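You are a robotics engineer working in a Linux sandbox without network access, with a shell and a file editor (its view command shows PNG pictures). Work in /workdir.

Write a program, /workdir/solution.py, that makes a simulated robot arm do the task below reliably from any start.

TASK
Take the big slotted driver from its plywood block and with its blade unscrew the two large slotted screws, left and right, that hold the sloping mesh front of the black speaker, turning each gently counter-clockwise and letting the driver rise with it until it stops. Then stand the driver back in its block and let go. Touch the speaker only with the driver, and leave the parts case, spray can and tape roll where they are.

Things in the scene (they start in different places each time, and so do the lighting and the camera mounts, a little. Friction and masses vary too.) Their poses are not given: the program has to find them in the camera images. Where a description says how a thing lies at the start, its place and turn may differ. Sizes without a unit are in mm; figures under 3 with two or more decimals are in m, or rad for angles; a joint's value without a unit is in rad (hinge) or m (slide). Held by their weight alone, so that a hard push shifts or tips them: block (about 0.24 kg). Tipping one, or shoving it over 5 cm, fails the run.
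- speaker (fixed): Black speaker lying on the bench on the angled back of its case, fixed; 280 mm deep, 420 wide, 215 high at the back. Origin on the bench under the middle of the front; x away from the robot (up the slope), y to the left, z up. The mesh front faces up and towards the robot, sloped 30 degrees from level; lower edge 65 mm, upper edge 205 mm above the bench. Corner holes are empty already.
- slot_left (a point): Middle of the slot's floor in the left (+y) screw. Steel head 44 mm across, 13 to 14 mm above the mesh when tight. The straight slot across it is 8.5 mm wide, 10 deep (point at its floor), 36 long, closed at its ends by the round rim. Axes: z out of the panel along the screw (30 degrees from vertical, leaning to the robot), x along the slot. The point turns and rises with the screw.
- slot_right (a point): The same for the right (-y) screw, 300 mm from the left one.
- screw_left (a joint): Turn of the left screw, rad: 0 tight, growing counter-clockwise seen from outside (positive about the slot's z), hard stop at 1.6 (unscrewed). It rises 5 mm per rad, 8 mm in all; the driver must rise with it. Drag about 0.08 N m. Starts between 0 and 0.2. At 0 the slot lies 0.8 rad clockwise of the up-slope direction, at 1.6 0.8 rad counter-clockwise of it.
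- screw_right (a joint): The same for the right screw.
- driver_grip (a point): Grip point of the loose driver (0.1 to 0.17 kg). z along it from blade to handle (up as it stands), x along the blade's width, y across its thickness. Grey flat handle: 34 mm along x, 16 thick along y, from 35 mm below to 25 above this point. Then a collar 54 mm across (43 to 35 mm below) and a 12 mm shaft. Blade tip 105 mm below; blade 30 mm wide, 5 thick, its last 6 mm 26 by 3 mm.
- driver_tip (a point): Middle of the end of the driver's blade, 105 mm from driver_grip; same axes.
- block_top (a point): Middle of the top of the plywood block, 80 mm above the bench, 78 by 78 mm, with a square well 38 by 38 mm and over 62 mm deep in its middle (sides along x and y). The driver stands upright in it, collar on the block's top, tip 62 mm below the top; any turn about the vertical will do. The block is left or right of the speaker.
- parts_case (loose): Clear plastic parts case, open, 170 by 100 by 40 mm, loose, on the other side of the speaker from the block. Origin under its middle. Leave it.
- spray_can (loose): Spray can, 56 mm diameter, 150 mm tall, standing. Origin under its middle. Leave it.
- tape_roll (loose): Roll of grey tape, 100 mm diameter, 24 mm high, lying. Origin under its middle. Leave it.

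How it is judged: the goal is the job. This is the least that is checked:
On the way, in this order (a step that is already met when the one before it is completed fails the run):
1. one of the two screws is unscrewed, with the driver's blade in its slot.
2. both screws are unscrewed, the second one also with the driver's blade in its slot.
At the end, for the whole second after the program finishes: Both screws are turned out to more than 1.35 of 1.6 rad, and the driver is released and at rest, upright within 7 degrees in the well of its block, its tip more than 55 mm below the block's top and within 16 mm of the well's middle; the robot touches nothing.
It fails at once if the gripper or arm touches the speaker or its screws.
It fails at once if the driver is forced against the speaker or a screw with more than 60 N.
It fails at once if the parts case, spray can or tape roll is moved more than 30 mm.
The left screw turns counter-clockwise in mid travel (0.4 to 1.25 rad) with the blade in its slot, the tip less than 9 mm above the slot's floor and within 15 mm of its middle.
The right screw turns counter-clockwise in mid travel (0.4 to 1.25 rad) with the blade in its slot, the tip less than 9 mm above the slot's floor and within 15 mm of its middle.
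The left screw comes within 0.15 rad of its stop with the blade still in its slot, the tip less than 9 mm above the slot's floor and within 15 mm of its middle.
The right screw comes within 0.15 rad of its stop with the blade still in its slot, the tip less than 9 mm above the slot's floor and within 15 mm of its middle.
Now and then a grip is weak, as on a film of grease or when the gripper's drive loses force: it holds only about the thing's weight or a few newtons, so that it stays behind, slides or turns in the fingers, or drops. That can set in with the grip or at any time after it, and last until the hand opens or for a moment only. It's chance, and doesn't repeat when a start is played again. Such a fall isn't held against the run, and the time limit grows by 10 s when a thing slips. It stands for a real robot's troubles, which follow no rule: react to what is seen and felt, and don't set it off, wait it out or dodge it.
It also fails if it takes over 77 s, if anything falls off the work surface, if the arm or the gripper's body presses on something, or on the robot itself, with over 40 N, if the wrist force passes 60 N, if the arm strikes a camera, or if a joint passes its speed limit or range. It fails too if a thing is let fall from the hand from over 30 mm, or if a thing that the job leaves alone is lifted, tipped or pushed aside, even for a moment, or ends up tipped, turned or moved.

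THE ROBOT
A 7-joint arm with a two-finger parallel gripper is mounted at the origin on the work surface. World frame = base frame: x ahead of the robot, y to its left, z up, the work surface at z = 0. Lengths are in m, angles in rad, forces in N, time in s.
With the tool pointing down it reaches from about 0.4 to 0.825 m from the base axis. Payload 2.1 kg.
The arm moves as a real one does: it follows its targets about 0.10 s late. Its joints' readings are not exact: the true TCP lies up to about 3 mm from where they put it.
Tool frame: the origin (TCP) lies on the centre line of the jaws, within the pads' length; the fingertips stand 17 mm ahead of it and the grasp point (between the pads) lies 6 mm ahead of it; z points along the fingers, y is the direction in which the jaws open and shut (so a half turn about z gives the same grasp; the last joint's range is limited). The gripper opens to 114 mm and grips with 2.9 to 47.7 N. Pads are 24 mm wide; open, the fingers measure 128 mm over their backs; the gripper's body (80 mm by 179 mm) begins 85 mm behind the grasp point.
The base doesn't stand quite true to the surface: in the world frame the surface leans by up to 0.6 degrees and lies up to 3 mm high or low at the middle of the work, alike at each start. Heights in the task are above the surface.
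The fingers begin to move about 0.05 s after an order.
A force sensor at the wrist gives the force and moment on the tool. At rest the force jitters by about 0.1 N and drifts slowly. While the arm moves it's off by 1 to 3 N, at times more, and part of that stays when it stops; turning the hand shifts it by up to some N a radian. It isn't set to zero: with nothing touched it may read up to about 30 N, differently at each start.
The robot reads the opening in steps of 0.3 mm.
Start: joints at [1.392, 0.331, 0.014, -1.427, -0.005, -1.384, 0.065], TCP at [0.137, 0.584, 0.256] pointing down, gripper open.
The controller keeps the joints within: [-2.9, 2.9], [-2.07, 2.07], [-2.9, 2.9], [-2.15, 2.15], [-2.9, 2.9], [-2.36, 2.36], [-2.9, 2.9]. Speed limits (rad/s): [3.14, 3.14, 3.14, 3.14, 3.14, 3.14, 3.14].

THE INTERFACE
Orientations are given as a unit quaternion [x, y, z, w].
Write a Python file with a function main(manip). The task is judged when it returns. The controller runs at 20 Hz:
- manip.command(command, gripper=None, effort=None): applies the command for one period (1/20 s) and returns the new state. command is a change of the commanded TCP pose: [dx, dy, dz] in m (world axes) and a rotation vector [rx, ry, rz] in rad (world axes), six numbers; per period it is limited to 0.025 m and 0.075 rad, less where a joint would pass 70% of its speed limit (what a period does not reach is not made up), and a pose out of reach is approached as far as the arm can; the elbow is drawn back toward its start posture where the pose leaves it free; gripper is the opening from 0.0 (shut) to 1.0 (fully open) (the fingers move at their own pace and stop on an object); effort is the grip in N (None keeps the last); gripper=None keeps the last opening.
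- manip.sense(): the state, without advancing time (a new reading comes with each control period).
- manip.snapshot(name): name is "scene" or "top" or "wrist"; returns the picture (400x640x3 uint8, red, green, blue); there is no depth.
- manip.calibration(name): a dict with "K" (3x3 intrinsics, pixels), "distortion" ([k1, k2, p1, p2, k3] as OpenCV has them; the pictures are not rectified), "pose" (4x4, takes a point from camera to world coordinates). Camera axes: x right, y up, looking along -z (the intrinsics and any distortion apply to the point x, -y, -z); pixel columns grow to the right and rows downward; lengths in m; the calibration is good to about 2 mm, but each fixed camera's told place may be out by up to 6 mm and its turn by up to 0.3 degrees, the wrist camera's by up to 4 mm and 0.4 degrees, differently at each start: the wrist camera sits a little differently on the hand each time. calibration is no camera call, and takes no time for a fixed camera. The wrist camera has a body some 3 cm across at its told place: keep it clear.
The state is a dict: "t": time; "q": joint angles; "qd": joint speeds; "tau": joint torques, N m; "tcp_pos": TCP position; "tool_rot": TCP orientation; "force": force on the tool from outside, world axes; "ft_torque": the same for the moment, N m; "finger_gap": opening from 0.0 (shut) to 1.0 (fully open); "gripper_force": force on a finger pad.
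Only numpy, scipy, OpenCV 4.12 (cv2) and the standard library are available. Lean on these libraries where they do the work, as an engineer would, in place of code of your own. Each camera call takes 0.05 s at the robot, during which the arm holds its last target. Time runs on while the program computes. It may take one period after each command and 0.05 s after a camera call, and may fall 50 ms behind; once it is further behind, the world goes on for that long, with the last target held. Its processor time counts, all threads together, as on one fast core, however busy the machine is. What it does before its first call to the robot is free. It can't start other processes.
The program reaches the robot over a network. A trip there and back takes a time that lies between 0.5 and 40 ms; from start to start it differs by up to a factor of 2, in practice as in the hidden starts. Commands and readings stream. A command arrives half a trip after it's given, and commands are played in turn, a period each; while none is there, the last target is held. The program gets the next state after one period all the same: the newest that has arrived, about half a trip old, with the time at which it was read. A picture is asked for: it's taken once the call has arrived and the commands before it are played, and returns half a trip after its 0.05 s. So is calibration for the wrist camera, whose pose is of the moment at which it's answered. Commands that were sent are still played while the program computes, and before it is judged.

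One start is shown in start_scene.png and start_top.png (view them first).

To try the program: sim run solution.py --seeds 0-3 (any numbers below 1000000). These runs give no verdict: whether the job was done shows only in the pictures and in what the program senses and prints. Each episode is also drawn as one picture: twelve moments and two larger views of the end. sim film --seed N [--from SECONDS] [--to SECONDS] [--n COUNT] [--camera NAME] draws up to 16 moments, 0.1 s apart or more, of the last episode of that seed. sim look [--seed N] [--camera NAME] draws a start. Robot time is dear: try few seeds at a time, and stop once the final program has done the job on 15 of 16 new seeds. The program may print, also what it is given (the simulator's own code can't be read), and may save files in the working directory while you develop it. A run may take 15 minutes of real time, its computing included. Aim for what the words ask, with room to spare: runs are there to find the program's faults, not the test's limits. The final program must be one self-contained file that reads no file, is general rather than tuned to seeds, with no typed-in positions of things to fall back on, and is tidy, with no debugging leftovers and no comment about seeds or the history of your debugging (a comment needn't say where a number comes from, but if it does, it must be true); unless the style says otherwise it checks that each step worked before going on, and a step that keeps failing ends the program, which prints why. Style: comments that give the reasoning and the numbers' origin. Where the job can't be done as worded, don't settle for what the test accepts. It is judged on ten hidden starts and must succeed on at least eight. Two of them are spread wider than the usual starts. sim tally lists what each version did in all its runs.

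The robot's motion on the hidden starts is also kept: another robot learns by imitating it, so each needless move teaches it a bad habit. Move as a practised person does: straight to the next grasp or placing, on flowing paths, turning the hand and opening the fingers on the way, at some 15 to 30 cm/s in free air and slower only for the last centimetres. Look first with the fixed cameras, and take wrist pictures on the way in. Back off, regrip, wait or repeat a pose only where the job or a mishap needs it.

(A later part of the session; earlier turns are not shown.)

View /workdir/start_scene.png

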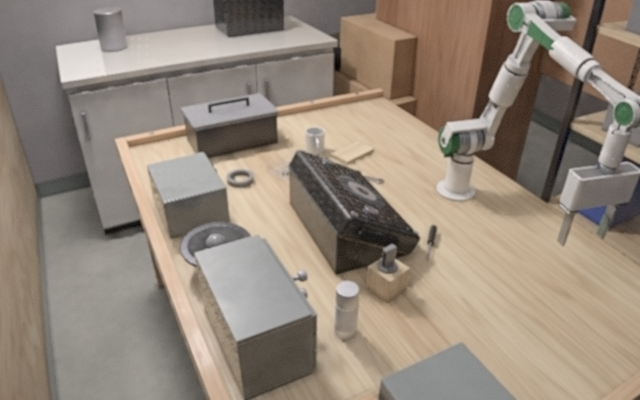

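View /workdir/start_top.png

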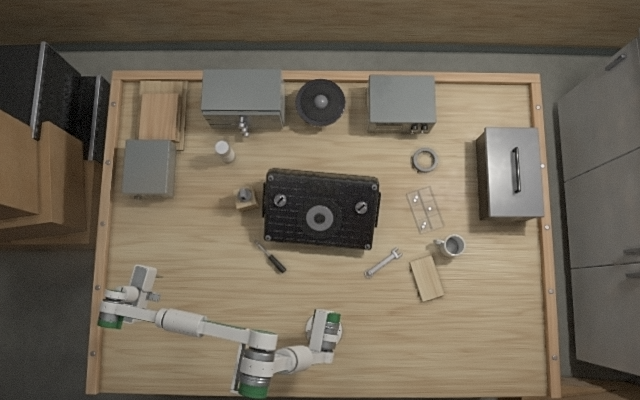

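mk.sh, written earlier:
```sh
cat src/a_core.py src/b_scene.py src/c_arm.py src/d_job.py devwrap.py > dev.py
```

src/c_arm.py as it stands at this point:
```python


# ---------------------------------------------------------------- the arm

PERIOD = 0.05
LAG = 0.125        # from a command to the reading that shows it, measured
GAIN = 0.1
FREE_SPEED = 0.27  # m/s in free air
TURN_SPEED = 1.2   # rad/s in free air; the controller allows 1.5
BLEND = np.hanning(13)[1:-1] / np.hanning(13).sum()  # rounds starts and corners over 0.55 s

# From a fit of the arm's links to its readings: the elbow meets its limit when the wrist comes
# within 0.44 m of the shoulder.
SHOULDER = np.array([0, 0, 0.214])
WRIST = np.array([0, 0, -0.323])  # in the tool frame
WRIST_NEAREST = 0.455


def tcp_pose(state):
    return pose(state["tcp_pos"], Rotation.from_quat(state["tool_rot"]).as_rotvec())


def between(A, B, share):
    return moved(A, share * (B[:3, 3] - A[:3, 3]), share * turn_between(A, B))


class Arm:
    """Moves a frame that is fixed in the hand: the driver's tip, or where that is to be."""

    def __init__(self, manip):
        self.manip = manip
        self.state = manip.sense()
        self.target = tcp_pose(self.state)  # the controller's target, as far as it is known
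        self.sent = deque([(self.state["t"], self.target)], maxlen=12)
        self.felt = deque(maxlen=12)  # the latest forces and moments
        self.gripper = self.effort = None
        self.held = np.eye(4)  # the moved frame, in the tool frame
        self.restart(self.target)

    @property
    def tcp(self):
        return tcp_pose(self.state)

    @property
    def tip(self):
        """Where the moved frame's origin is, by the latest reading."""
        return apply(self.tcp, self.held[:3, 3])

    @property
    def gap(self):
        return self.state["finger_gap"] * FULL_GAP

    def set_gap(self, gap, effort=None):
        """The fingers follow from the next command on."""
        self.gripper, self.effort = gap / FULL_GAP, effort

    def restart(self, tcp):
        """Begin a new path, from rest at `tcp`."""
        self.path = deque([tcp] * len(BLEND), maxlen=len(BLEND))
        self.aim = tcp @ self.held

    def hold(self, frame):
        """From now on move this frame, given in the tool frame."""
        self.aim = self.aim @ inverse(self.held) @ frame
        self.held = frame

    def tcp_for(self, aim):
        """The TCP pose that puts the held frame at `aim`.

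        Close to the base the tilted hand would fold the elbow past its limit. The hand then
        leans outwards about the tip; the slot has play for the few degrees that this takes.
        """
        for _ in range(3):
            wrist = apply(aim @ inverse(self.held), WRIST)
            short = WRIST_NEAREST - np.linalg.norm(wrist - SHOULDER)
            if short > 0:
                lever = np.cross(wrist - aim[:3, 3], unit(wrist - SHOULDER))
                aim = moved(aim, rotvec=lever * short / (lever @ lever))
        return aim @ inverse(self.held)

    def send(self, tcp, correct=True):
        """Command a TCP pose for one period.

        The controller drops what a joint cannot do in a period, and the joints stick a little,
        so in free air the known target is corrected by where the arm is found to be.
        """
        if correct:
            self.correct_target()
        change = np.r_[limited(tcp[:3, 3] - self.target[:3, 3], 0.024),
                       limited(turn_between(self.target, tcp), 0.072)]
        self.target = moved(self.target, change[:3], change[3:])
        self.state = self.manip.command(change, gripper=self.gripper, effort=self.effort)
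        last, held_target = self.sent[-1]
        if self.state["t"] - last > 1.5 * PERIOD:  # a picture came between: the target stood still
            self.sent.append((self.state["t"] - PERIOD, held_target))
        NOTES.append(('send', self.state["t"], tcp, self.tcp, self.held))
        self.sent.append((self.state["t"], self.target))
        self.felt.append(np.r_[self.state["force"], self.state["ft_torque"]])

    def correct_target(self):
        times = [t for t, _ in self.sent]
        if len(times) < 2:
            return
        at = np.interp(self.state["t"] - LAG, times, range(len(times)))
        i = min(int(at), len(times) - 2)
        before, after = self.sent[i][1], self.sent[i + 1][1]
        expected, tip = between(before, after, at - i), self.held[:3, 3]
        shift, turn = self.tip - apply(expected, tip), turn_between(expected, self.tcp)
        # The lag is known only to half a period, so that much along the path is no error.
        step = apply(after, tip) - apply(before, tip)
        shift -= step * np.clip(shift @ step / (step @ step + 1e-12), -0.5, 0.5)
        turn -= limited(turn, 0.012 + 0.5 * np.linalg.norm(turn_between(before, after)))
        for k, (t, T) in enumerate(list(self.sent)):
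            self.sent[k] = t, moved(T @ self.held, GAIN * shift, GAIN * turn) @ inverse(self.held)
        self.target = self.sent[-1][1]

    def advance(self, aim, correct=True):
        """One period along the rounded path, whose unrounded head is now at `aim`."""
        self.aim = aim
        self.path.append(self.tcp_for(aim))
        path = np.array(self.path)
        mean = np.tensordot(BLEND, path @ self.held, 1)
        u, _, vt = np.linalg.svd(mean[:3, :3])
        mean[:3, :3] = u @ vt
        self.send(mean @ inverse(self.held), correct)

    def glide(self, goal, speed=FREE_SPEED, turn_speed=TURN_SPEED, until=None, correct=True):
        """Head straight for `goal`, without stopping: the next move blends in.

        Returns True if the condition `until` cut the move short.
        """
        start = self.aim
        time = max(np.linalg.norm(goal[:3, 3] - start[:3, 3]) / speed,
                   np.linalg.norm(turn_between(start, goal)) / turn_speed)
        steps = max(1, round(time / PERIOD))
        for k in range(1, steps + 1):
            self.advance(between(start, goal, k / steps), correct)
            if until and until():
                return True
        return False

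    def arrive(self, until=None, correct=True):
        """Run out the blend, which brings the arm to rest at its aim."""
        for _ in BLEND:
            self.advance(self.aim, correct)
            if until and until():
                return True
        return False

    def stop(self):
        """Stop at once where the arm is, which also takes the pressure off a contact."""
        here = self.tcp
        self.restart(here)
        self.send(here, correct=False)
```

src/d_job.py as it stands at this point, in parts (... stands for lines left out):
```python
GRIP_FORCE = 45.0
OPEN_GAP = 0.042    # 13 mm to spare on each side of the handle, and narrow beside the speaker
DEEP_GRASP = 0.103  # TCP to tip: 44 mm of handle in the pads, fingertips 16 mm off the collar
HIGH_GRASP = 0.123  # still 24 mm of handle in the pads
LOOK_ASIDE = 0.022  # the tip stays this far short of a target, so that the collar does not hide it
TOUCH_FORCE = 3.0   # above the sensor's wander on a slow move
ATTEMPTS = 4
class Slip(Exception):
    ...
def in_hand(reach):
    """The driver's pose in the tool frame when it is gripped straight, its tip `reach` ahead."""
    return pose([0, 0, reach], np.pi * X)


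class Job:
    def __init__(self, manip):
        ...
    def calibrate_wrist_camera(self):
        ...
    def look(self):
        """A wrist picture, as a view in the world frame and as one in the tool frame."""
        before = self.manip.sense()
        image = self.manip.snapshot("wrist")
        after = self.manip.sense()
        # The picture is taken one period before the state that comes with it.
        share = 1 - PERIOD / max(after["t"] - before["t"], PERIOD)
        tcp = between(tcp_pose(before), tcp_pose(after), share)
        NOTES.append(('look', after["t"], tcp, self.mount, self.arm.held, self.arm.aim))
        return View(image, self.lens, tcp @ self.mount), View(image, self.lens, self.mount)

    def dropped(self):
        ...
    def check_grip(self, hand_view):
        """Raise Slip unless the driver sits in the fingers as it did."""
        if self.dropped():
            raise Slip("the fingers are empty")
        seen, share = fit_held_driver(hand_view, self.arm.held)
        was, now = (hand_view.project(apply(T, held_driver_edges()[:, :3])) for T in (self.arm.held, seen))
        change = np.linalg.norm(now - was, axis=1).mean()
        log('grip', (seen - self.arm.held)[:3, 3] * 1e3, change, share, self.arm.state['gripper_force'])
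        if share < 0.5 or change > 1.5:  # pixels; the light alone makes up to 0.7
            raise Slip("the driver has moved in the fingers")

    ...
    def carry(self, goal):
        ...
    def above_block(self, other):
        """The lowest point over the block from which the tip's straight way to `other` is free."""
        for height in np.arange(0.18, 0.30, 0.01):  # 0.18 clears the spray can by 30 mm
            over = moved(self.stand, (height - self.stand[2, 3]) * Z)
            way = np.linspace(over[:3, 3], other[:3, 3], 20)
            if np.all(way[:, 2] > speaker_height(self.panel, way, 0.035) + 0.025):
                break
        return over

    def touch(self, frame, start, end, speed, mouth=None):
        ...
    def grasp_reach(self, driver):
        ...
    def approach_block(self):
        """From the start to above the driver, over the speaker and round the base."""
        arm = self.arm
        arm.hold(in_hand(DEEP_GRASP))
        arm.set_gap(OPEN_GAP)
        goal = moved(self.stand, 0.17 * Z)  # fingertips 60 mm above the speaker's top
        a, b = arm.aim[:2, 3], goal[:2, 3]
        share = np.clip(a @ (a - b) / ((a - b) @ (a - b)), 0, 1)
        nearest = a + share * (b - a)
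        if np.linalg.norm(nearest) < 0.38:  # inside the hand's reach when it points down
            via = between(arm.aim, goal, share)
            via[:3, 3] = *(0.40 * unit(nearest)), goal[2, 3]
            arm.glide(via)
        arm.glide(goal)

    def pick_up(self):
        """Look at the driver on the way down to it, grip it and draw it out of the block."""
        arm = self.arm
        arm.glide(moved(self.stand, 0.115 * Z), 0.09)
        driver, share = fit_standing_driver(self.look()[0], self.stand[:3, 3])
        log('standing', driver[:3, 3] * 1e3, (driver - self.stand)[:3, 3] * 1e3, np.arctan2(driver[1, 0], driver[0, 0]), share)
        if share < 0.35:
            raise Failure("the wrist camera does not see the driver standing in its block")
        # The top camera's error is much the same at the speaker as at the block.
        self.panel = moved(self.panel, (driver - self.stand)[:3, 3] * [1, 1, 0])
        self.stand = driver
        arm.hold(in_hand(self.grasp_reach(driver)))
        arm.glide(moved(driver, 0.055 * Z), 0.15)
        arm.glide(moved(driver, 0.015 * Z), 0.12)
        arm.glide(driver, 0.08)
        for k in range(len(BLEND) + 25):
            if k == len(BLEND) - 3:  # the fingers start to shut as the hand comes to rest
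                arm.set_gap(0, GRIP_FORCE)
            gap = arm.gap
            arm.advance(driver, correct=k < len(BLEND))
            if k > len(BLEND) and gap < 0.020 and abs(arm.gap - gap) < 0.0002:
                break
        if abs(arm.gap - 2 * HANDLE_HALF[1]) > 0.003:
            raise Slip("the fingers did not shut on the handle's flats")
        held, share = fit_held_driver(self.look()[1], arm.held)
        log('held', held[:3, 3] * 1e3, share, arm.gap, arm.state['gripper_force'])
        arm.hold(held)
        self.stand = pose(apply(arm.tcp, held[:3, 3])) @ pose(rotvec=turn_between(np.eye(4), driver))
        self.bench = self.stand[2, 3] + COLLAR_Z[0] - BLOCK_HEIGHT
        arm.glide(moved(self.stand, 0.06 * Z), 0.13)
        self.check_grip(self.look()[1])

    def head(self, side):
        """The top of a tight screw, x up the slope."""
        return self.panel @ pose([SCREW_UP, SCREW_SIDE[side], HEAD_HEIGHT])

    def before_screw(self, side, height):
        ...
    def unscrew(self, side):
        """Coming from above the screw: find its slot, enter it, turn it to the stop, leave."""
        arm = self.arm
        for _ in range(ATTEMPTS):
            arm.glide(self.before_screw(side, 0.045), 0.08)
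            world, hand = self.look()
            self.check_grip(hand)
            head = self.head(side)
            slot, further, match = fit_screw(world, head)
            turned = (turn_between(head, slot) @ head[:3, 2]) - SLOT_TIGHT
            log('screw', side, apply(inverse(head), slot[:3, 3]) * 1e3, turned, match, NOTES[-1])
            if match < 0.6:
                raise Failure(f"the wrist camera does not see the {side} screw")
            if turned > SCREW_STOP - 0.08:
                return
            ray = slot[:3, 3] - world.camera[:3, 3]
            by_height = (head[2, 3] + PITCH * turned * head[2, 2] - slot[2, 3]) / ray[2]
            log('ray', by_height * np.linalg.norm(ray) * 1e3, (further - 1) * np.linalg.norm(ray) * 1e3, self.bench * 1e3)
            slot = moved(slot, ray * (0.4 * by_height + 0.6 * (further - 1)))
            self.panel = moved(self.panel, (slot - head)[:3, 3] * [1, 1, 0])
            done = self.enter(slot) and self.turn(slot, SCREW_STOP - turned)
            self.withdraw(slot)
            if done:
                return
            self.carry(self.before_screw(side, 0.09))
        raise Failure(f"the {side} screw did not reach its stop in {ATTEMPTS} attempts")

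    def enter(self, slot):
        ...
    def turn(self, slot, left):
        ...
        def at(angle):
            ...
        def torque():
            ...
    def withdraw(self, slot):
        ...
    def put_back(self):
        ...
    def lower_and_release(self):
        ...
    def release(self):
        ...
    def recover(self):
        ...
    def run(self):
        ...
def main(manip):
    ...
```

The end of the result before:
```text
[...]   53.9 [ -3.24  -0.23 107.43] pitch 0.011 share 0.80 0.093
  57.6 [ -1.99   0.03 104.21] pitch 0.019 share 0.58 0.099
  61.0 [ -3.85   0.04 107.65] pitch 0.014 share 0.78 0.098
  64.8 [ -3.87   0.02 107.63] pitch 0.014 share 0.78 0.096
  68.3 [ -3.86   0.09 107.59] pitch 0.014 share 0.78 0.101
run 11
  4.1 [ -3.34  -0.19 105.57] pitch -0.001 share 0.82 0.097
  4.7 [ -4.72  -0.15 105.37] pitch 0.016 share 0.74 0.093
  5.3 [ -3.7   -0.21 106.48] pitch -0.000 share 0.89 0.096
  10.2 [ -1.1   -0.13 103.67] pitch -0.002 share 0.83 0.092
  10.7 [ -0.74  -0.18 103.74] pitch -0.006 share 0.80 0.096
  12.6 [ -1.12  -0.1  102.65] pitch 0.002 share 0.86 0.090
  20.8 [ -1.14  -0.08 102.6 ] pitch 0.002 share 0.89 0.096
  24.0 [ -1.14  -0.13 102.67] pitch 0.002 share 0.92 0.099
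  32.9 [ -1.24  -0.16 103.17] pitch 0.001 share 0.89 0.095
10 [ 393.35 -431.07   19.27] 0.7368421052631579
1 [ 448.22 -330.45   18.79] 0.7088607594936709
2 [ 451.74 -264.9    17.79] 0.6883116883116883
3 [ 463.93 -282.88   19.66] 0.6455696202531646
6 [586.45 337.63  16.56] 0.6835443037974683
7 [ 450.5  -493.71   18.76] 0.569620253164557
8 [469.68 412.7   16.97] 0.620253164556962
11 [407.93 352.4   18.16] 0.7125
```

```bash
cd /workdir; python3 - <<'E'
s=open('src/c_arm.py').read()
a=s.index("    def send(");b=s.index("    def glide")
s=s[:a]+'''    def send(self, tcp):
        """Command a TCP pose for one period."""
        change = np.r_[limited(tcp[:3, 3] - self.target[:3, 3], 0.024),
                       limited(turn_between(self.target, tcp), 0.072)]
        self.state = self.manip.command(change, gripper=self.gripper, effort=self.effort)
        if self.state["t"] - self.sent[-1][0] > 1.5 * PERIOD:  # the target stood still for a picture
            self.sent.append((self.state["t"] - PERIOD, self.target))
        self.sent.append((self.state["t"], moved(self.target, change[:3], change[3:])))
        self.felt.append(np.r_[self.state["force"], self.state["ft_torque"]])
        NOTES.append(('send', self.state["t"], tcp, self.tcp, self.held))

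    def trim(self, shift, turn=(0, 0, 0)):
        """Note that the tip is this far from where it was sent; the next command makes up for it."""
        for k, (t, T) in enumerate(list(self.sent)):
            self.sent[k] = t, moved(T @ self.held, shift, turn) @ inverse(self.held)

    def make_up_lost_motion(self):
        """The controller drops what a joint cannot do in a period; notice that and send it again.

        Small errors are left to the joints' own servos, since chasing them sets the arm swaying.
        """
        times = [t for t, _ in self.sent]
        at = np.interp(self.state["t"] - LAG, times, range(len(times)))
        i = min(int(at), len(times) - 2)
        before, after = self.sent[i][1] @ self.held, self.sent[i + 1][1] @ self.held
        expected, actual = between(before, after, at - i), self.tcp @ self.held
        shift, turn = (actual - expected)[:3, 3], turn_between(expected, actual)
        # The lag is known only to half a period, so half a step more is no error either.
        shift -= limited(shift, 0.004 + 0.5 * np.linalg.norm((after - before)[:3, 3]))
        turn -= limited(turn, 0.015 + 0.5 * np.linalg.norm(turn_between(before, after)))
        if shift.any() or turn.any():
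            self.trim(0.15 * shift, 0.15 * turn)

    def advance(self, aim, free=True):
        """One period along the rounded path, whose unrounded head is now at `aim`.

        `free` says that nothing is being touched, so that any error is the arm's own.
        """
        self.aim = aim
        self.path.append(self.tcp_for(aim))
        mean = np.tensordot(BLEND, np.array(self.path) @ self.held, 1)
        u, _, vt = np.linalg.svd(mean[:3, :3])
        mean[:3, :3] = u @ vt
        if free:
            self.make_up_lost_motion()
        self.send(mean @ inverse(self.held))

    def glide(self, goal, speed=FREE_SPEED, free=True, watch=lambda: None):
        """Head straight for `goal`, without stopping: the next move blends in."""
        start = self.aim
        time = max(np.linalg.norm(goal[:3, 3] - start[:3, 3]) / speed,
                   np.linalg.norm(turn_between(start, goal)) / TURN_SPEED)
        steps = max(1, round(time / PERIOD))
        for k in range(1, steps + 1):
            self.advance(between(start, goal, k / steps), free)
            watch()

    def arrive(self):
        """Run out the blend, which brings the arm to rest at its aim."""
        for _ in BLEND:
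            self.advance(self.aim)

    def stop(self):
        """Stop at once where the arm is, which also takes the pressure off a contact."""
        self.restart(self.tcp)
        self.send(self.tcp)

    def lower(self, frame, stages, gate=None, play=None):
        """Go down the z axis of `frame` until the tip meets something; return whether it did.

        `stages` are pairs of a height and the speed down to it. A joint that reverses sticks
        and pulls the tip aside for a moment, so the tip passes the height `gate` only once it
        is within `play` of the axis along x and y.
        """
        height, waited, run_out = apply(inverse(frame), self.aim[:3, 3])[2], 0, len(BLEND) + 3
        while run_out:
            was = apply(inverse(frame), self.tip)
            speed = next((v for low, v in stages if height > low), 0)
            run_out -= speed == 0
            if gate is not None and height <= gate:
                if np.all(abs(was[:2]) < play) or waited > 36:
                    gate = None
                else:
                    speed, waited = 0, waited + 1
                    if waited % 12 == 0:  # by now the error is a lasting one
                        self.trim(frame[:3, :2] @ was[:2])
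                        log('trim', was * 1e3)
            height -= speed * PERIOD
            self.advance(frame @ pose([0, 0, height]), free=False)
            # The sensor's offset wanders, more so at speed, but a contact builds up far faster.
            push = np.array(self.felt)[:, :3] @ frame[:3, 2]
            pace = np.linalg.norm(apply(inverse(frame), self.tip) - was) / PERIOD
            if push[-1] - np.median(push[-8:-2]) > TOUCH_FORCE + 70 * pace:
                self.stop()
                return True
        return False
'''
s=s.replace("GAIN = 0.1\n","TOUCH_FORCE = 2.5  # N; on a slow move the sensor wanders by about 1\n")
s=s.replace('''        self.target = tcp_pose(self.state)  # the controller's target, as far as it is known
        self.sent = deque([(self.state["t"], self.target)], maxlen=12)
''','''        self.sent = deque([(self.state["t"] - k * PERIOD, self.tcp) for k in (1, 0)], maxlen=12)
''').replace('''    @property
    def tip''','''    @property
    def target(self):
        """The controller's target, as far as it is known."""
        return self.sent[-1][1]

    @property
    def tip''')
open('src/c_arm.py','w').write(s)
E
cat > src/d_job.py <<'E'


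# ---------------------------------------------------------------- the job

GRIP_FORCE = 45.0
WEAK_FORCE = 25.0   # a pad force under this means that the gripper's drive is failing
OPEN_GAP = 0.042    # 13 mm to spare on each side of the handle, and narrow beside the speaker
DEEP_GRASP = 0.103  # TCP to tip: 44 mm of handle in the pads, fingertips 16 mm off the collar
HIGH_GRASP = 0.123  # still 24 mm of handle in the pads
LOOK_ASIDE = 0.016  # the tip stays this far short of a target, so that the collar does not hide it
BLADE_PLAY = 0.17   # the blade turns this far in the slot before it bears, measured
ATTEMPTS = 4


class Slip(Exception):
    """The grip cannot be trusted any more, but the driver is still between the fingers."""


class Dropped(Exception):
    """The driver is not between the fingers."""


def in_hand(reach):
    """The driver's pose in the tool frame when it is gripped straight, its tip `reach` ahead."""
    return pose([0, 0, reach], np.pi * X)


class Job:
    def __init__(self, manip):
        self.manip = manip
        self.arm = Arm(manip)
        top = View(manip.snapshot("top"), manip.calibration("top"))
        self.panel = find_panel(top)
        self.stand = pose(find_standing_driver(top, self.panel))  # the driver's place in the block
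        self.lens = manip.calibration("wrist")
        self.mount = self.find_camera_mount()
        self.weak_for = 0.0        # how long the pad force has been low
        self.drive_dipped = False  # whether it was low since the driver was last seen

    # ------------------------------------------------------------ looking and feeling

    def find_camera_mount(self):
        """How the wrist camera really sits on the hand, from where it sees the open fingers."""
        told = inverse(tcp_pose(self.manip.sense())) @ self.lens["pose"]
        view, edges, hand = View(self.manip.snapshot("wrist"), self.lens, told), finger_edges(), np.eye(4)
        hand, share = fit_edges(view, hand, edges, [0.003] * 3 + [0.002] * 3, (6, 4, 2.5, 1.5, 1.5),
                                best_shift(view, hand, edges, 12))
        log('mount', hand[:3, 3] * 1e3, share)
        return inverse(hand) @ told if share > 0.4 else told

    def look(self):
        """A wrist picture, as a view in the world frame and as one in the tool frame."""
        before = self.manip.sense()
        image = self.manip.snapshot("wrist")
        after = self.manip.sense()
        # The picture is taken one period before the state that comes with it.
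        share = 1 - PERIOD / max(after["t"] - before["t"], PERIOD)
        tcp = between(tcp_pose(before), tcp_pose(after), share)
        NOTES.append(('look', after["t"], tcp, self.mount, self.arm.held, self.arm.aim))
        return View(image, self.lens, tcp @ self.mount), View(image, self.lens, self.mount)

    def feel_driver(self):
        if self.arm.gap < HANDLE_HALF[1]:
            raise Dropped

    def feel_grip(self):
        """To be called every period while the driver is carried to a screw."""
        self.feel_driver()
        weak = self.arm.state["gripper_force"] < WEAK_FORCE
        self.weak_for = self.weak_for + PERIOD if weak else 0.0
        self.drive_dipped |= weak
        if self.weak_for > 0.5:
            raise Slip("the gripper has lost its force")

    def see_grip(self, hand_view):
        """Update the driver's pose in the fingers from a picture; return whether it has slipped."""
        self.feel_driver()
        held, points = self.arm.held, held_driver_edges()[:, :3]
        change = lambda T: np.linalg.norm(hand_view.project(apply(T, points))
                                          - hand_view.project(apply(held, points)), axis=1).mean()
        seen, share = fit_held_driver(hand_view, held, 0.003, 0.003, 0.03)
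        if share < 0.6 or change(seen) > 1.5:  # pixels; the light alone makes up to about 1
            seen, share = max((seen, share), fit_held_driver(hand_view, held, 0.006, 0.015, 0.15),
                              key=lambda fit: fit[1])
        if share < 0.55:
            seen, share = max((seen, share), fit_held_driver(hand_view, in_hand(0.115), 0.008, 0.03, 0.6),
                              key=lambda fit: fit[1])
        slipped = change(seen) > 2.0 or share < 0.4
        log('grip', seen[:3, 3] * 1e3, seen[0, 2], 'px', change(seen), share, self.arm.state['gripper_force'])
        if share >= 0.4:
            self.arm.hold(seen if slipped else between(held, seen, 0.5))
        return slipped

    def check_grip(self, hand_view):
        """Raise Slip unless the grip is fit for work.

        A small slip during a dip of the drive's force that is over does no harm once the new
        pose is known. One without a felt cause means grease, which only a new grip gets rid of.
        """
        slipped, held = self.see_grip(hand_view), self.arm.held
        explained, self.drive_dipped = self.drive_dipped, False
        if self.arm.state["gripper_force"] < WEAK_FORCE:
            raise Slip("the gripper has lost its force")
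        if slipped and not (explained and abs(held[0, 2]) < 0.15 and held[2, 3] < HIGH_GRASP + 0.005):
            raise Slip("the driver has moved in the fingers")

    # ------------------------------------------------------------ the block

    def least_reach(self):
        """The least distance from TCP to tip at which the gripper's body clears the speaker."""
        under = apply(self.stand, lattice(*(np.linspace(-h, h, 5) for h in BODY_HALF), 0))
        return speaker_height(self.panel, under, 0.012).max() + 0.010 - self.stand[2, 3] + BODY_Z

    def above_block(self, other):
        """The lowest point over the block from which the tip's straight way to `other` is free."""
        for height in np.arange(0.18, 0.30, 0.01):  # 0.18 clears the spray can by 30 mm
            over = moved(self.stand, (height - self.stand[2, 3]) * Z)
            way = np.linspace(over[:3, 3], other[:3, 3], 20)
            if np.all(way[:, 2] > speaker_height(self.panel, way, 0.035) + 0.025):
                break
        return over

    def approach_block(self):
        """From the start to above the driver, over the speaker and round the base."""
        arm = self.arm
        arm.hold(in_hand(DEEP_GRASP))
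        arm.set_gap(OPEN_GAP)
        goal = moved(self.stand, 0.17 * Z)  # fingertips 60 mm above the speaker's top
        a, b = arm.aim[:2, 3], goal[:2, 3]
        share = np.clip(a @ (a - b) / ((a - b) @ (a - b)), 0, 1)
        nearest = a + share * (b - a)
        if np.linalg.norm(nearest) < 0.38:  # inside the hand's reach when it points down
            via = between(arm.aim, goal, share)
            via[:3, 3] = *(0.40 * unit(nearest)), goal[2, 3]
            arm.glide(via)
        arm.glide(goal)
        arm.glide(moved(self.stand, 0.115 * Z), 0.09)

    def see_standing_driver(self):
        """The driver's pose if the wrist camera sees it upright in the block, or else None."""
        driver, share = fit_standing_driver(self.look()[0], self.stand[:3, 3])
        log('standing', driver[:3, 3] * 1e3, (driver - self.stand)[:3, 3] * 1e3, np.arctan2(driver[1, 0], driver[0, 0]), share)
        return driver if share > 0.4 else None

    def reach_down(self, driver):
        """From above, bring the open fingers down round the handle."""
        self.stand = driver
        self.arm.hold(in_hand(np.clip(self.least_reach(), DEEP_GRASP, HIGH_GRASP)))
        self.arm.glide(moved(driver, 0.055 * Z), 0.15)
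        self.arm.glide(moved(driver, 0.015 * Z), 0.12)

    def pick_up(self):
        """Grip the driver, measure how it sits, and start to draw it out of the block."""
        arm = self.arm
        arm.hold(in_hand(np.clip(self.least_reach(), DEEP_GRASP, HIGH_GRASP)))
        arm.glide(self.stand, 0.08)
        for k in range(len(BLEND) + 25):
            if k == len(BLEND) - 3:  # the fingers start to shut as the hand comes to rest
                arm.set_gap(0, GRIP_FORCE)
            gap = arm.gap
            arm.advance(self.stand, free=False)
            if k > len(BLEND) and gap < 0.020 and abs(arm.gap - gap) < 0.0002:
                break
        self.feel_driver()
        self.weak_for, self.drive_dipped = 0.0, False
        if arm.gap > 2 * HANDLE_HALF[1] + 0.003:
            raise Slip("the fingers did not shut on the handle's flats")
        held, share = fit_held_driver(self.look()[1], arm.held, 0.005, 0.009, 0.015)
        log('held', held[:3, 3] * 1e3, held[0, 2], share, arm.gap, arm.state['gripper_force'])
        if share < 0.4 or arm.state["gripper_force"] < WEAK_FORCE:
            raise Slip("the grip did not take")
        arm.hold(held)
        self.stand[:3, 3] = arm.tip
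        # A picture while the blade is still in the well, where a weak grip can do no harm.
        arm.glide(moved(self.stand, 0.07 * Z), 0.13, watch=self.feel_grip)
        self.check_grip(self.look()[1])

    def put_back(self):
        """Carry the driver to the block, stand it in the well and open the fingers."""
        arm = self.arm
        mouth = COLLAR_Z[0]  # the well's, above the standing driver's tip
        in_well = lambda: np.all(abs(arm.tip - self.stand[:3, 3]) < [WELL_HALF, WELL_HALF, mouth - 0.005])
        aside = pose([-LOOK_ASIDE, 0, 0])
        if in_well():
            arm.stop()
        else:
            arm.glide(self.above_block(arm.aim) @ aside, watch=self.feel_driver)
        for _ in range(ATTEMPTS):
            stages = [(0.012, 0.08), (max(-0.010, self.least_reach() - arm.held[2, 3] - 0.007), 0.02)]
            if in_well():
                met = arm.lower(self.stand, stages)
            else:
                arm.glide(moved(self.stand @ aside, (mouth + 0.055) * Z), 0.09, watch=self.feel_driver)
                world, hand = self.look()
                self.see_grip(hand)
                well, share = fit_well(world, self.stand[:3, 3] + mouth * Z)
                log('well', (well - self.stand[:3, 3]) * 1e3, share)
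                if share > 0.5:
                    self.stand[:2, 3] = well[:2]
                arm.glide(moved(self.stand, (mouth + 0.035) * Z), 0.08)
                met = arm.lower(self.stand, [(mouth + 0.012, 0.07), (mouth - 0.006, 0.035), *stages],
                                mouth + 0.004, [0.003, 0.003])
            self.feel_driver()
            log('put', met, (arm.tip - self.stand[:3, 3]) * 1e3)
            if arm.tip[2] - self.stand[2, 3] < 0.025:  # from there it would drop home anyway
                return self.release()
            arm.glide(moved(arm.aim, (mouth + 0.09 + self.stand[2, 3] - arm.tip[2]) * Z), 0.15)
        raise Failure(f"the driver did not go into its well in {ATTEMPTS} attempts")

    def release(self):
        self.arm.set_gap(OPEN_GAP)
        for _ in range(20):
            self.arm.advance(self.arm.aim, free=False)
            if self.arm.gap > 0.022:
                return
        raise Failure("the fingers do not open")

    def rise_and_see(self):
        """Lift the open hand off the driver, and see whether that stands in its block."""
        arm = self.arm
        arm.glide(moved(arm.aim, 0.04 * Z), 0.15)
        arm.hold(in_hand(DEEP_GRASP))
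        arm.glide(moved(self.stand, 0.095 * Z), 0.15)
        arm.arrive()
        return self.see_standing_driver()

    # ------------------------------------------------------------ the screws

    def head(self, side):
        """The top of a tight screw, x up the slope."""
        return self.panel @ pose([SCREW_UP, SCREW_SIDE[side], HEAD_HEIGHT])

    def before_screw(self, side, height=0.095):
        """On the way in to a screw, the blade turned as its slot will about be."""
        return self.head(side) @ pose(rotvec=(SLOT_TIGHT + 0.1) * Z) @ pose([-LOOK_ASIDE, 0, height])

    def see_slot(self, side, view):
        """The pose of the screw's top, x along its slot, and how far the screw is turned."""
        head = self.head(side)
        slot, further, match = fit_screw(view, head)
        turned = turn_between(head, slot) @ head[:3, 2] - SLOT_TIGHT
        log('screw', side, apply(inverse(head), slot[:3, 3]) * 1e3, turned, match)
        if match < 0.5:
            raise Failure(f"the wrist camera does not see the {side} screw")
        # Its place along the camera's ray follows from its known height over the bench and from
        # its size in the picture; each is good to some 3 mm.
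        ray = slot[:3, 3] - view.camera[:3, 3]
        by_height = (head[2, 3] + PITCH * turned * head[2, 2] - slot[2, 3]) / ray[2]
        log('ray', by_height * np.linalg.norm(ray) * 1e3, (further - 1) * np.linalg.norm(ray) * 1e3, (self.stand[2, 3] - 0.018) * 1e3)
        slot = moved(slot, ray * (by_height + further - 1) / 2)
        self.panel = moved(self.panel, (slot - head)[:3, 3] * [1, 1, 0])
        return slot, turned

    def unscrew(self, side):
        """Go to a screw, find its slot, enter it, turn it to the stop and draw the blade out."""
        arm = self.arm
        for attempt in range(ATTEMPTS):
            arm.glide(self.before_screw(side), watch=self.feel_grip)
            arm.glide(self.before_screw(side, 0.060), 0.07, watch=self.feel_grip)
            world, hand = self.look()
            self.check_grip(hand)
            slot, turned = self.see_slot(side, world)
            if turned > SCREW_STOP - 0.08:
                return
            arm.glide(slot @ pose([0, 0, 0.038]), 0.06, watch=self.feel_grip)
            met = arm.lower(slot, [(0.008, 0.05), (-SLOT_DEPTH - 0.008, 0.016)], 0.004, [0.0025, 0.0013])
            depth = -apply(inverse(slot), arm.tip)[2]
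            log('enter', met, apply(inverse(slot), arm.tip) * 1e3)
            # Stopped much above the floor, the blade is on the head. If that repeats, the head
            # may be nearer than it looked, and turning will tell.
            inside = met and depth > (0.002 if attempt else 0.0045)
            done = inside and self.turn(slot @ pose([0, 0, 0.001 - depth]), SCREW_STOP - turned)
            self.withdraw(slot[:3, 2])
            if done:
                return
        raise Failure(f"the {side} screw did not reach its stop in {ATTEMPTS} attempts")

    def turn(self, start, left):
        """Turn the screw by the angle `left`, rising with it; return whether its stop was felt."""
        arm, axis = self.arm, start[:3, 2]
        stop, angle = left + BLADE_PLAY, 0.0
        while angle < stop + 0.4:
            angle += PERIOD * (0.8 if angle < stop - 0.08 else 0.25)
            rise = PITCH * np.clip(angle - BLADE_PLAY, 0, left)
            arm.advance(start @ pose([0, 0, rise], angle * Z), free=False)
            self.drive_dipped |= arm.state["gripper_force"] < WEAK_FORCE
            reached = turn_between(start, arm.tcp @ arm.held) @ axis
            # The sensor's offset drifts with the turn by more than the screw's drag, so the stop
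            # is a rise of the moment over the straight line through its last readings.
            moments = -np.array(arm.felt)[:, 3:] @ axis
            excess = moments[-1] - np.polyval(np.polyfit(range(8), moments[:8], 1), len(moments) - 1)
            NOTES.append(('turn', arm.state['t'], angle, reached, excess, arm.felt[-1] @ np.kron(np.eye(2), start[:3, :3])))
            at_stop = reached > stop - 0.12 and excess > 0.12
            jammed = excess > 0.6 or np.linalg.norm((arm.felt[-1] - arm.felt[0])[:3]) > 25
            if at_stop or jammed:
                break
        log('turn', at_stop, jammed, reached - stop, excess)
        arm.stop()
        return at_stop

    def withdraw(self, axis):
        """Ease the blade off the slot's sides and draw it straight out."""
        arm = self.arm
        arm.glide(moved(arm.aim, 0.003 * axis, -0.3 * BLADE_PLAY * axis), 0.03, free=False)
        arm.glide(moved(arm.aim, 0.02 * axis), 0.06, free=False)
        arm.glide(moved(arm.aim, 0.02 * axis), 0.15, free=False)

    # ------------------------------------------------------------ all of it

    def run(self):
        self.approach_block()
        driver = self.see_standing_driver()
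        if driver is None:
            raise Failure("the wrist camera does not see the driver in its block")
        # The top camera's error is much the same at the speaker as at the block.
        self.panel = moved(self.panel, (driver - self.stand)[:3, 3] * [1, 1, 0])
        self.reach_down(driver)
        todo = sorted(SCREW_SIDE, key=lambda s: np.linalg.norm((self.head(s) - self.stand)[:2, 3]))
        for _ in range(ATTEMPTS + 1):
            try:
                try:
                    self.pick_up()
                    self.arm.glide(self.above_block(self.before_screw(todo[0])), watch=self.feel_grip)
                    while todo:
                        self.unscrew(todo[0])
                        todo.pop(0)
                except Slip as slip:
                    print(f"Gripping anew: {slip}.")
                self.put_back()
            except Dropped:
                log('DROPPED')
                self.arm.arrive()
                self.release()
                if np.linalg.norm((self.arm.aim - self.stand)[:2, 3]) > 0.02:
                    self.look()
                    self.manip.snapshot("top")
                    self.manip.snapshot("scene")
                    raise Failure("dropped")
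                driver = self.rise_and_see()
                if driver is None:
                    raise Failure("dropped at block")
                if todo:
                    self.reach_down(driver)
            if not todo:
                if self.rise_and_see() is None:
                    raise Failure("the driver does not stand in its block")
                return
        raise Failure("the grip keeps failing")


def main(manip):
    try:
        Job(manip).run()
    except Failure as failure:
        print(f"Stopped: {failure}.")
E
sh mk.sh; sim run dev.py --seeds 3,7,9,10 | grep -v -e mount -e picture
```

```text
seed 3: ran (30.92 s, 0.15 s of it while the program computed)
  peaks (forces smoothed over 0.04 s; joint_speed as a share of its limit): {'wrist_N': 10.02, 'joint_speed': 0.6}
  printed:
    4.7 standing [ 530.41 -329.37   17.16] [ 0.41  7.63 -0.84] -0.31 0.759
    6.5 held [ 0.64 -0.16 98.69] -0.005 0.776 0.016 44.958
    7.1 grip [ 0.68 -0.27 99.15] -0.007 px 0.173 0.789 44.958
    8.8 grip [ 0.35 -0.39 98.22] -0.002 px 0.675 0.789 44.959
    8.8 screw right [ 2.25 -1.72  0.  ] 0.093 0.937
    8.8 ray 0.787 2.52 1.711
    11.4 enter True [ 1.14 -0.5  -8.91]
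    14.3 turn True False 0.039 0.143
    16.9 grip [ 0.43 -0.51 99.  ] -0.007 px 0.457 0.829 44.959
    16.9 screw left [-1.86  0.74 -0.  ] 0.167 0.944
    16.9 ray -1.799 -0.648 1.711
    19.7 enter True [  0.62  -0.54 -11.57]
    22.4 turn True False 0.035 0.14
    25.3 grip [ 1.56 -0.47 99.83] -0.017 px 0.953 0.776 44.959
    25.3 well [ 0.71  0.29 62.06] 0.9
    28.1 put True [ 0.32 -0.85 -0.88]
    29.5 standing [ 532.29 -330.46   18.59] [ 0.71 -0.17 -1.12] -0.244 0.772
    saved 14
seed 7: ran (33.69 s, 0.76 s of it while the program computed)
  peaks (forces smoothed over 0.04 s; joint_speed as a share of its limit): {'wrist_N': 11.15, 'joint_speed': 0.61}
  printed:
    4.9 standing [ 393.64 -431.14   19.86] [-1.36  1.86  1.86] 0.58 0.671
    6.9 held [ -1.14  -0.21 101.96] 0.011 0.763 0.016 44.833
    7.5 grip [ -1.91  -0.26 101.22] 0.023 px 0.476 0.711 44.828
    10.0 grip [  0.98  -0.39 101.78] -0.003 px 1.613 0.671 44.829
    10.0 screw right [ 2.52  3.32 -0.  ] 0.12 0.927
    10.0 ray 0.816 0.405 1.539
    12.9 enter True [  1.45  -0.88 -11.11]
    15.6 turn True False 0.023 0.159
    18.1 grip [ -1.23  -0.24 100.31] 0.022 px 0.615 0.605 44.83
    18.1 screw left [-1.22  1.08  0.  ] 0.127 0.928
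    18.1 ray -1.271 -0.667 1.539
    21.2 enter True [ 1.65 -0.07 -7.62]
    24.3 turn True False 0.148 0.192
    28.2 grip [ -1.44  -0.36 101.98] 0.013 px 0.711 0.776 44.884
    28.2 well [ 0.22  2.33 62.13] 0.975
    30.9 put True [-0.56  1.65  0.6 ]
    32.3 standing [ 393.54 -429.13   18.85] [ 0.21  1.94 -0.69] 0.535 0.747
    saved 16
seed 9: ran (28.84 s, 0.13 s of it while the program computed)
  peaks (forces smoothed over 0.04 s; joint_speed as a share of its limit): {'wrist_N': 9.63, 'joint_speed': 0.47}
  printed:
    2.3 standing [408.1  352.31  18.22] [-4.9   2.31  0.22] 0.041 0.633
    4.1 held [ -4.11  -0.23 107.37] -0.007 0.816 0.016 44.889
    4.7 grip [ -4.13  -0.34 107.89] -0.009 px 0.2 0.842 44.888
    6.5 grip [ -3.79  -0.25 107.36] -0.01 px 0.148 0.803 44.889
    6.5 screw left [-2.65 -1.68 -0.  ] 0.03 0.957
    6.5 ray -1.578 1.543 -4.606
    9.2 enter True [  1.01  -0.19 -10.48]
    12.1 turn True False 0.031 0.184
    14.6 grip [ -3.87  -0.22 107.19] -0.008 px 0.068 0.855 44.889
    14.6 screw right [ 1.52 -1.1   0.  ] 0.103 0.963
    14.6 ray 0.345 1.145 -4.606
    17.3 enter True [ 1.45 -1.19 -9.06]
    20.1 turn True False 0.03 0.155
    23.3 grip [ -4.35  -0.33 107.95] -0.008 px 0.252 0.895 44.888
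    23.3 well [ 0.86 -1.45 62.07] 1.0
    26.1 put True [ 0.43 -1.09 -0.17]
    27.4 standing [406.68 348.39  13.02] [ 1.44 -0.94 -0.38] -0.023 0.734
    saved 13
seed 10: ran (32.41 s, 0.14 s of it while the program computed)
  peaks (forces smoothed over 0.04 s; joint_speed as a share of its limit): {'wrist_N': 9.63, 'joint_speed': 0.6}
  printed:
    4.9 standing [ 365.46 -418.32   18.94] [ 6.46 -3.32  0.94] -0.104 0.671
    6.7 held [ -2.55  -0.49 100.67] 0.013 0.816 0.016 44.782
    7.3 grip [ -1.76  -0.67 102.83] -0.007 px 0.602 0.75 44.781
    9.7 grip [ -1.91  -0.54 100.69] 0.002 px 0.561 0.855 44.782
    9.7 screw right [-3.3   6.29  0.  ] 0.05 0.865
    9.7 ray -2.048 3.115 1.955
    12.3 enter True [ 1.29 -0.61 -7.92]
    15.2 turn True False 0.013 0.121
    17.7 grip [ -2.25  -0.61 101.89] 0.0 px 0.249 0.803 44.783
    17.7 screw left [-1.66  0.3   0.  ] 0.146 0.801
    17.7 ray -1.597 4.085 1.955
    20.1 enter True [-0.11 -2.3  -6.02]
    23.1 turn True False 0.114 0.147
    26.7 grip [ -2.2   -0.57 101.72] 0.002 px 0.162 0.882 44.782
    26.7 well [ 1.28 -1.44 62.12] 1.0
    29.6 put True [ 0.15 -0.64 -1.19]
    31.0 standing [ 365.06 -420.42   18.73] [ 0.77 -0.3  -1.23] -0.022 0.722
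    saved 15
4 run
```

```bash
cd /workdir; sed -i "s/^            log('enter', met.*/&\n            self.look()  # DEV/" src/d_job.py; sh mk.sh; sim run dev.py --seeds 11-22 > o.txt; grep -v -e mount -e picture -e ' ray ' -e ' well ' -e printed o.txt | awk '!/ grip / || $0 !~ /px 0\./'
```

```text
seed 11: ran (31.32 s, 0.19 s of it while the program computed)
  peaks (forces smoothed over 0.04 s; joint_speed as a share of its limit): {'wrist_N': 14.3, 'joint_speed': 0.3}
    2.4 standing [517.73 489.3   17.01] [11.73  4.3  -0.99] -0.165 0.7
    4.3 held [ -4.26   0.12 105.18] 0.013 0.737 0.016 44.97
    7.2 screw left [ 0.21 -2.7  -0.  ] 0.037 0.948
    9.7 enter True [ 0.06  1.16 -6.57]
    13.1 turn True False 0.162 0.138
    15.8 screw right [ 1.84 -1.2   0.  ] 0.111 0.938
    17.8 trim [-0.51  1.76  4.27]
    19.2 enter True [ 0.26 -0.03 -8.51]
    22.0 turn True False 0.017 0.122
    28.6 put True [-0.05 -0.07  0.19]
    29.9 standing [518.09 490.65  12.51] [-0.07 -0.59 -1.04] -0.238 0.722
    saved 18
seed 12: ran (33.32 s, 0.16 s of it while the program computed)
  peaks (forces smoothed over 0.04 s; joint_speed as a share of its limit): {'wrist_N': 11.48, 'joint_speed': 0.57}
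    5.1 standing [ 547.15 -451.92   18.53] [-0.85 -3.92  0.53] -0.167 0.658
    6.9 held [-0.04 -0.33 98.24] -0.004 0.868 0.016 44.932
    9.8 screw right [-0.09  0.01 -0.  ] 0.172 0.945
    12.5 enter True [  0.9   -0.44 -11.5 ]
    15.4 turn True False 0.04 0.166
    17.9 screw left [-1.31  1.19 -0.  ] 0.057 0.952
    20.4 enter True [ 0.52  0.22 -8.24]
    23.8 turn True False 0.158 0.145
    30.5 put True [ 0.09  1.64 -0.19]
    31.9 standing [ 550.86 -450.74   21.05] [1.52 1.37 0.42] -0.243 0.734
    saved 17
seed 13: ran (33.55 s, 0.3 s of it while the program computed)
  peaks (forces smoothed over 0.04 s; joint_speed as a share of its limit): {'wrist_N': 10.66, 'joint_speed': 0.58}
    5.2 standing [ 443.71 -460.08   19.36] [-5.29 -0.08  1.36] -0.147 0.684
    7.1 held [ -2.36  -0.14 100.75] -0.006 0.855 0.016 44.887
    9.9 screw right [ 0.77 -1.45  0.  ] 0.053 0.953
    12.4 enter True [ 1.43 -0.6  -4.8 ]
    15.8 turn True False 0.127 0.153
    18.4 screw left [0.67 0.67 0.  ] 0.032 0.946
    21.4 enter True [ -0.12   1.07 -11.04]
    24.3 turn True False 0.025 0.13
    30.8 put True [ 0.54 -0.07 -0.13]
    32.1 standing [ 446.88 -460.48   20.4 ] [ 2.67 -0.64  0.73] -0.144 0.582
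    saved 19
seed 14: ran (34.68 s, 0.15 s of it while the program computed)
  peaks (forces smoothed over 0.04 s; joint_speed as a share of its limit): {'wrist_N': 8.8, 'joint_speed': 0.49}
    2.0 standing [369.7  463.34  18.06] [ 4.7  -0.66  0.06] -0.093 0.662
    3.9 held [ -4.16  -0.24 108.29] -0.002 0.816 0.016 44.988
    Gripping anew: the gripper has lost its force.
    6.4 put False [  0.43  -1.61 -10.81]
    7.5 held [ -1.1   -0.26 102.98] -0.003 0.842 0.016 44.989
    10.3 screw left [-0.21  0.55  0.  ] 0.022 0.942
    13.2 enter True [ 1.1  -0.43 -8.11]
    16.9 turn True False 0.204 0.168
    19.6 screw right [ 2.94 -1.53  0.  ] 0.206 0.945
    22.1 enter True [ 0.9  -1.07 -7.17]
    25.3 turn True False 0.158 0.15
    31.9 put True [ 0.7  -0.57  0.35]
    33.3 standing [367.47 463.27  12.38] [ 1.49 -0.7   0.22] -0.17 0.772
    saved 21
seed 15: ran (1.48 s, 0.11 s of it while the program computed)
  peaks (forces smoothed over 0.04 s; joint_speed as a share of its limit): {'wrist_N': 0.14, 'joint_speed': 0.0}
    saved 20
seed 16: ran (40.68 s, 0.13 s of it while the program computed)
  peaks (forces smoothed over 0.04 s; joint_speed as a share of its limit): {'wrist_N': 11.61, 'joint_speed': 0.61}
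    4.3 standing [ 511.97 -264.77   17.66] [ 2.97  9.23 -0.34] 0.287 0.688
    6.1 held [  0.83  -0.27 100.22] -0.004 0.868 0.016 44.88
    8.6 screw right [ 0.85 -0.82  0.  ] 0.032 0.961
    11.4 enter True [  1.36   0.53 -10.98]
    14.3 turn True False 0.026 0.141
    16.8 grip [-1.63 -0.2  98.27] 0.003 px 4.481 0.816 34.831
    Gripping anew: the driver has moved in the fingers.
    22.0 put True [ 1.04 -0.31 -0.45]
    23.0 held [ -0.09  -0.33 103.1 ] -0.001 0.855 0.016 44.948
    26.3 screw left [-2.28  2.26  0.  ] 0.139 0.956
    29.3 enter True [  0.53   0.66 -12.17]
    32.2 turn True False 0.036 0.147
    37.8 put True [ 0.81 -0.35 -0.29]
    39.2 standing [ 513.83 -268.09   17.86] [ 1.24 -0.03 -0.71] 0.236 0.797
    saved 24
seed 17: ran (29.49 s, 0.12 s of it while the program computed)
  peaks (forces smoothed over 0.04 s; joint_speed as a share of its limit): {'wrist_N': 12.11, 'joint_speed': 0.35}
    2.1 standing [385.14 390.98  16.75] [ 8.14 -4.02 -1.25] 0.104 0.747
    3.9 held [ -2.22  -0.11 106.65] -0.004 0.842 0.016 44.972
    6.7 screw left [-0.48  1.19 -0.  ] 0.18 0.897
    9.6 enter True [  0.96   0.23 -10.32]
    12.3 turn True False 0.019 0.122
    14.8 screw right [ 1.76 -2.27 -0.  ] 0.084 0.924
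    17.6 enter True [ 1.13  0.   -9.22]
    20.5 turn True False 0.033 0.137
    26.7 put True [ 0.39 -0.91 -0.25]
    28.1 standing [381.83 387.35  11.58] [ 0.7  -1.21 -1.12] 0.031 0.848
    saved 22
seed 18: ran (28.48 s, 0.26 s of it while the program computed)
  peaks (forces smoothed over 0.04 s; joint_speed as a share of its limit): {'wrist_N': 3.78, 'joint_speed': 0.4}
    2.1 standing [412.25 422.62  17.21] [ 2.25 -2.38 -0.79] 0.155 0.709
    3.9 held [ -2.87  -0.05 107.  ] -0.008 0.855 0.016 44.964
    6.4 screw left [-1.78 -1.07  0.  ] 0.127 0.909
    9.0 enter True [  0.17   0.88 -10.36]
    11.7 turn True False 0.017 0.125
    14.2 grip [ -1.33   0.01 104.39] -0.023 px 1.465 0.803 38.153
    14.2 screw right [ 1.48 -0.64  0.  ] 0.084 0.9
    16.9 enter True [ 2.03  0.05 -8.6 ]
    19.7 turn True False 0.028 0.186
    22.8 grip [ -1.03  -0.18 105.17] -0.039 px 2.089 0.921 38.152
    25.7 put True [ 0.69 -1.05 -0.19]
    27.0 standing [409.05 418.51  11.82] [ 0.95 -1.02 -1.01] 0.167 0.718
    saved 23
seed 19: ran (30.32 s, 0.07 s of it while the program computed)
  peaks (forces smoothed over 0.04 s; joint_speed as a share of its limit): {'wrist_N': 9.74, 'joint_speed': 0.28}
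    2.0 standing [433.19 456.67  17.02] [ 2.19 -4.33 -0.98] -0.094 0.725
    3.9 held [ -3.28  -0.16 105.99] -0.011 0.829 0.016 44.982
    6.8 screw left [-0.42 -2.48 -0.  ] 0.13 0.942
    9.1 enter True [ 0.87  0.73 -6.3 ]
    12.4 turn True False 0.147 0.141
    15.0 screw right [-1.32 -0.89 -0.  ] 0.108 0.935
    17.0 trim [-0.84  1.45  4.02]
    18.4 enter True [ 0.04 -0.03 -9.35]
    21.1 turn True False 0.01 0.124
    27.6 put True [-0.03 -0.06  0.18]
    28.9 standing [433.41 452.57  14.33] [ 2.27 -0.37  1.22] -0.095 0.718
    saved 25
seed 20: ran (29.62 s, 0.09 s of it while the program computed)
  peaks (forces smoothed over 0.04 s; joint_speed as a share of its limit): {'wrist_N': 12.47, 'joint_speed': 0.44}
    2.7 standing [512.9  264.46  17.47] [ 3.9  10.46 -0.53] 0.496 0.553
    4.5 held [ -2.65  -0.18 105.01] 0.018 0.724 0.016 44.817
    7.3 screw left [-2.27  1.68  0.  ] 0.021 0.939
    10.0 enter True [  0.71   0.48 -10.89]
    13.0 turn True False 0.021 0.189
    15.5 screw right [ 0.3  -0.65 -0.  ] 0.042 0.948
    18.0 enter True [ 1.13 -0.   -7.67]
    20.9 turn True False 0.026 0.164
    24.0 grip [  0.82  -0.38 105.4 ] -0.013 px 1.786 0.632 44.81
    26.9 put True [ 0.46 -0.7  -0.25]
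    28.2 standing [512.45 266.26  15.78] [ 0.84 -0.41  0.61] 0.524 0.641
    saved 26
seed 21: ran (30.12 s, 0.05 s of it while the program computed)
  peaks (forces smoothed over 0.04 s; joint_speed as a share of its limit): {'wrist_N': 11.83, 'joint_speed': 0.34}
    2.5 standing [545.76 453.58  18.32] [-5.24 -7.42  0.32] -0.487 0.692
    4.3 held [ -3.78  -0.19 105.84] -0.006 0.855 0.016 44.855
    7.2 screw left [-3.08  2.12  0.  ] 0.064 0.933
    9.9 enter True [  0.24   0.21 -11.1 ]
    12.9 turn True False 0.024 0.185
    15.4 screw right [ 1.24 -0.93  0.  ] 0.176 0.936
    18.0 enter True [ 0.35 -0.84 -8.92]
    20.8 turn True False 0.023 0.151
    27.4 put True [ 0.36 -0.98  0.79]
    28.7 standing [545.25 449.63  12.59] [ 0.6  -1.34 -0.66] -0.596 0.684
    saved 27
seed 22: ran (29.02 s, 0.09 s of it while the program computed)
  peaks (forces smoothed over 0.04 s; joint_speed as a share of its limit): {'wrist_N': 12.3, 'joint_speed': 0.51}
    2.5 standing [433.98 280.64  17.59] [ 2.98  2.64 -0.41] 0.164 0.62
    4.3 held [ -2.26  -0.27 106.11] -0.007 0.829 0.016 44.97
    6.7 screw left [-2.51  3.6  -0.  ] 0.137 0.932
    9.5 enter True [  0.82  -0.44 -12.62]
    12.4 turn True False 0.029 0.135
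    14.9 screw right [ 3.22 -0.78 -0.  ] 0.147 0.939
    17.6 enter True [ 0.71  0.56 -9.59]
    20.5 turn True False 0.042 0.196
    26.3 put True [ 0.68 -1.41  0.07]
    27.6 standing [436.71 281.16  16.16] [ 3.37 -1.37  2.17] 0.081 0.658
    saved 28
12 run
```

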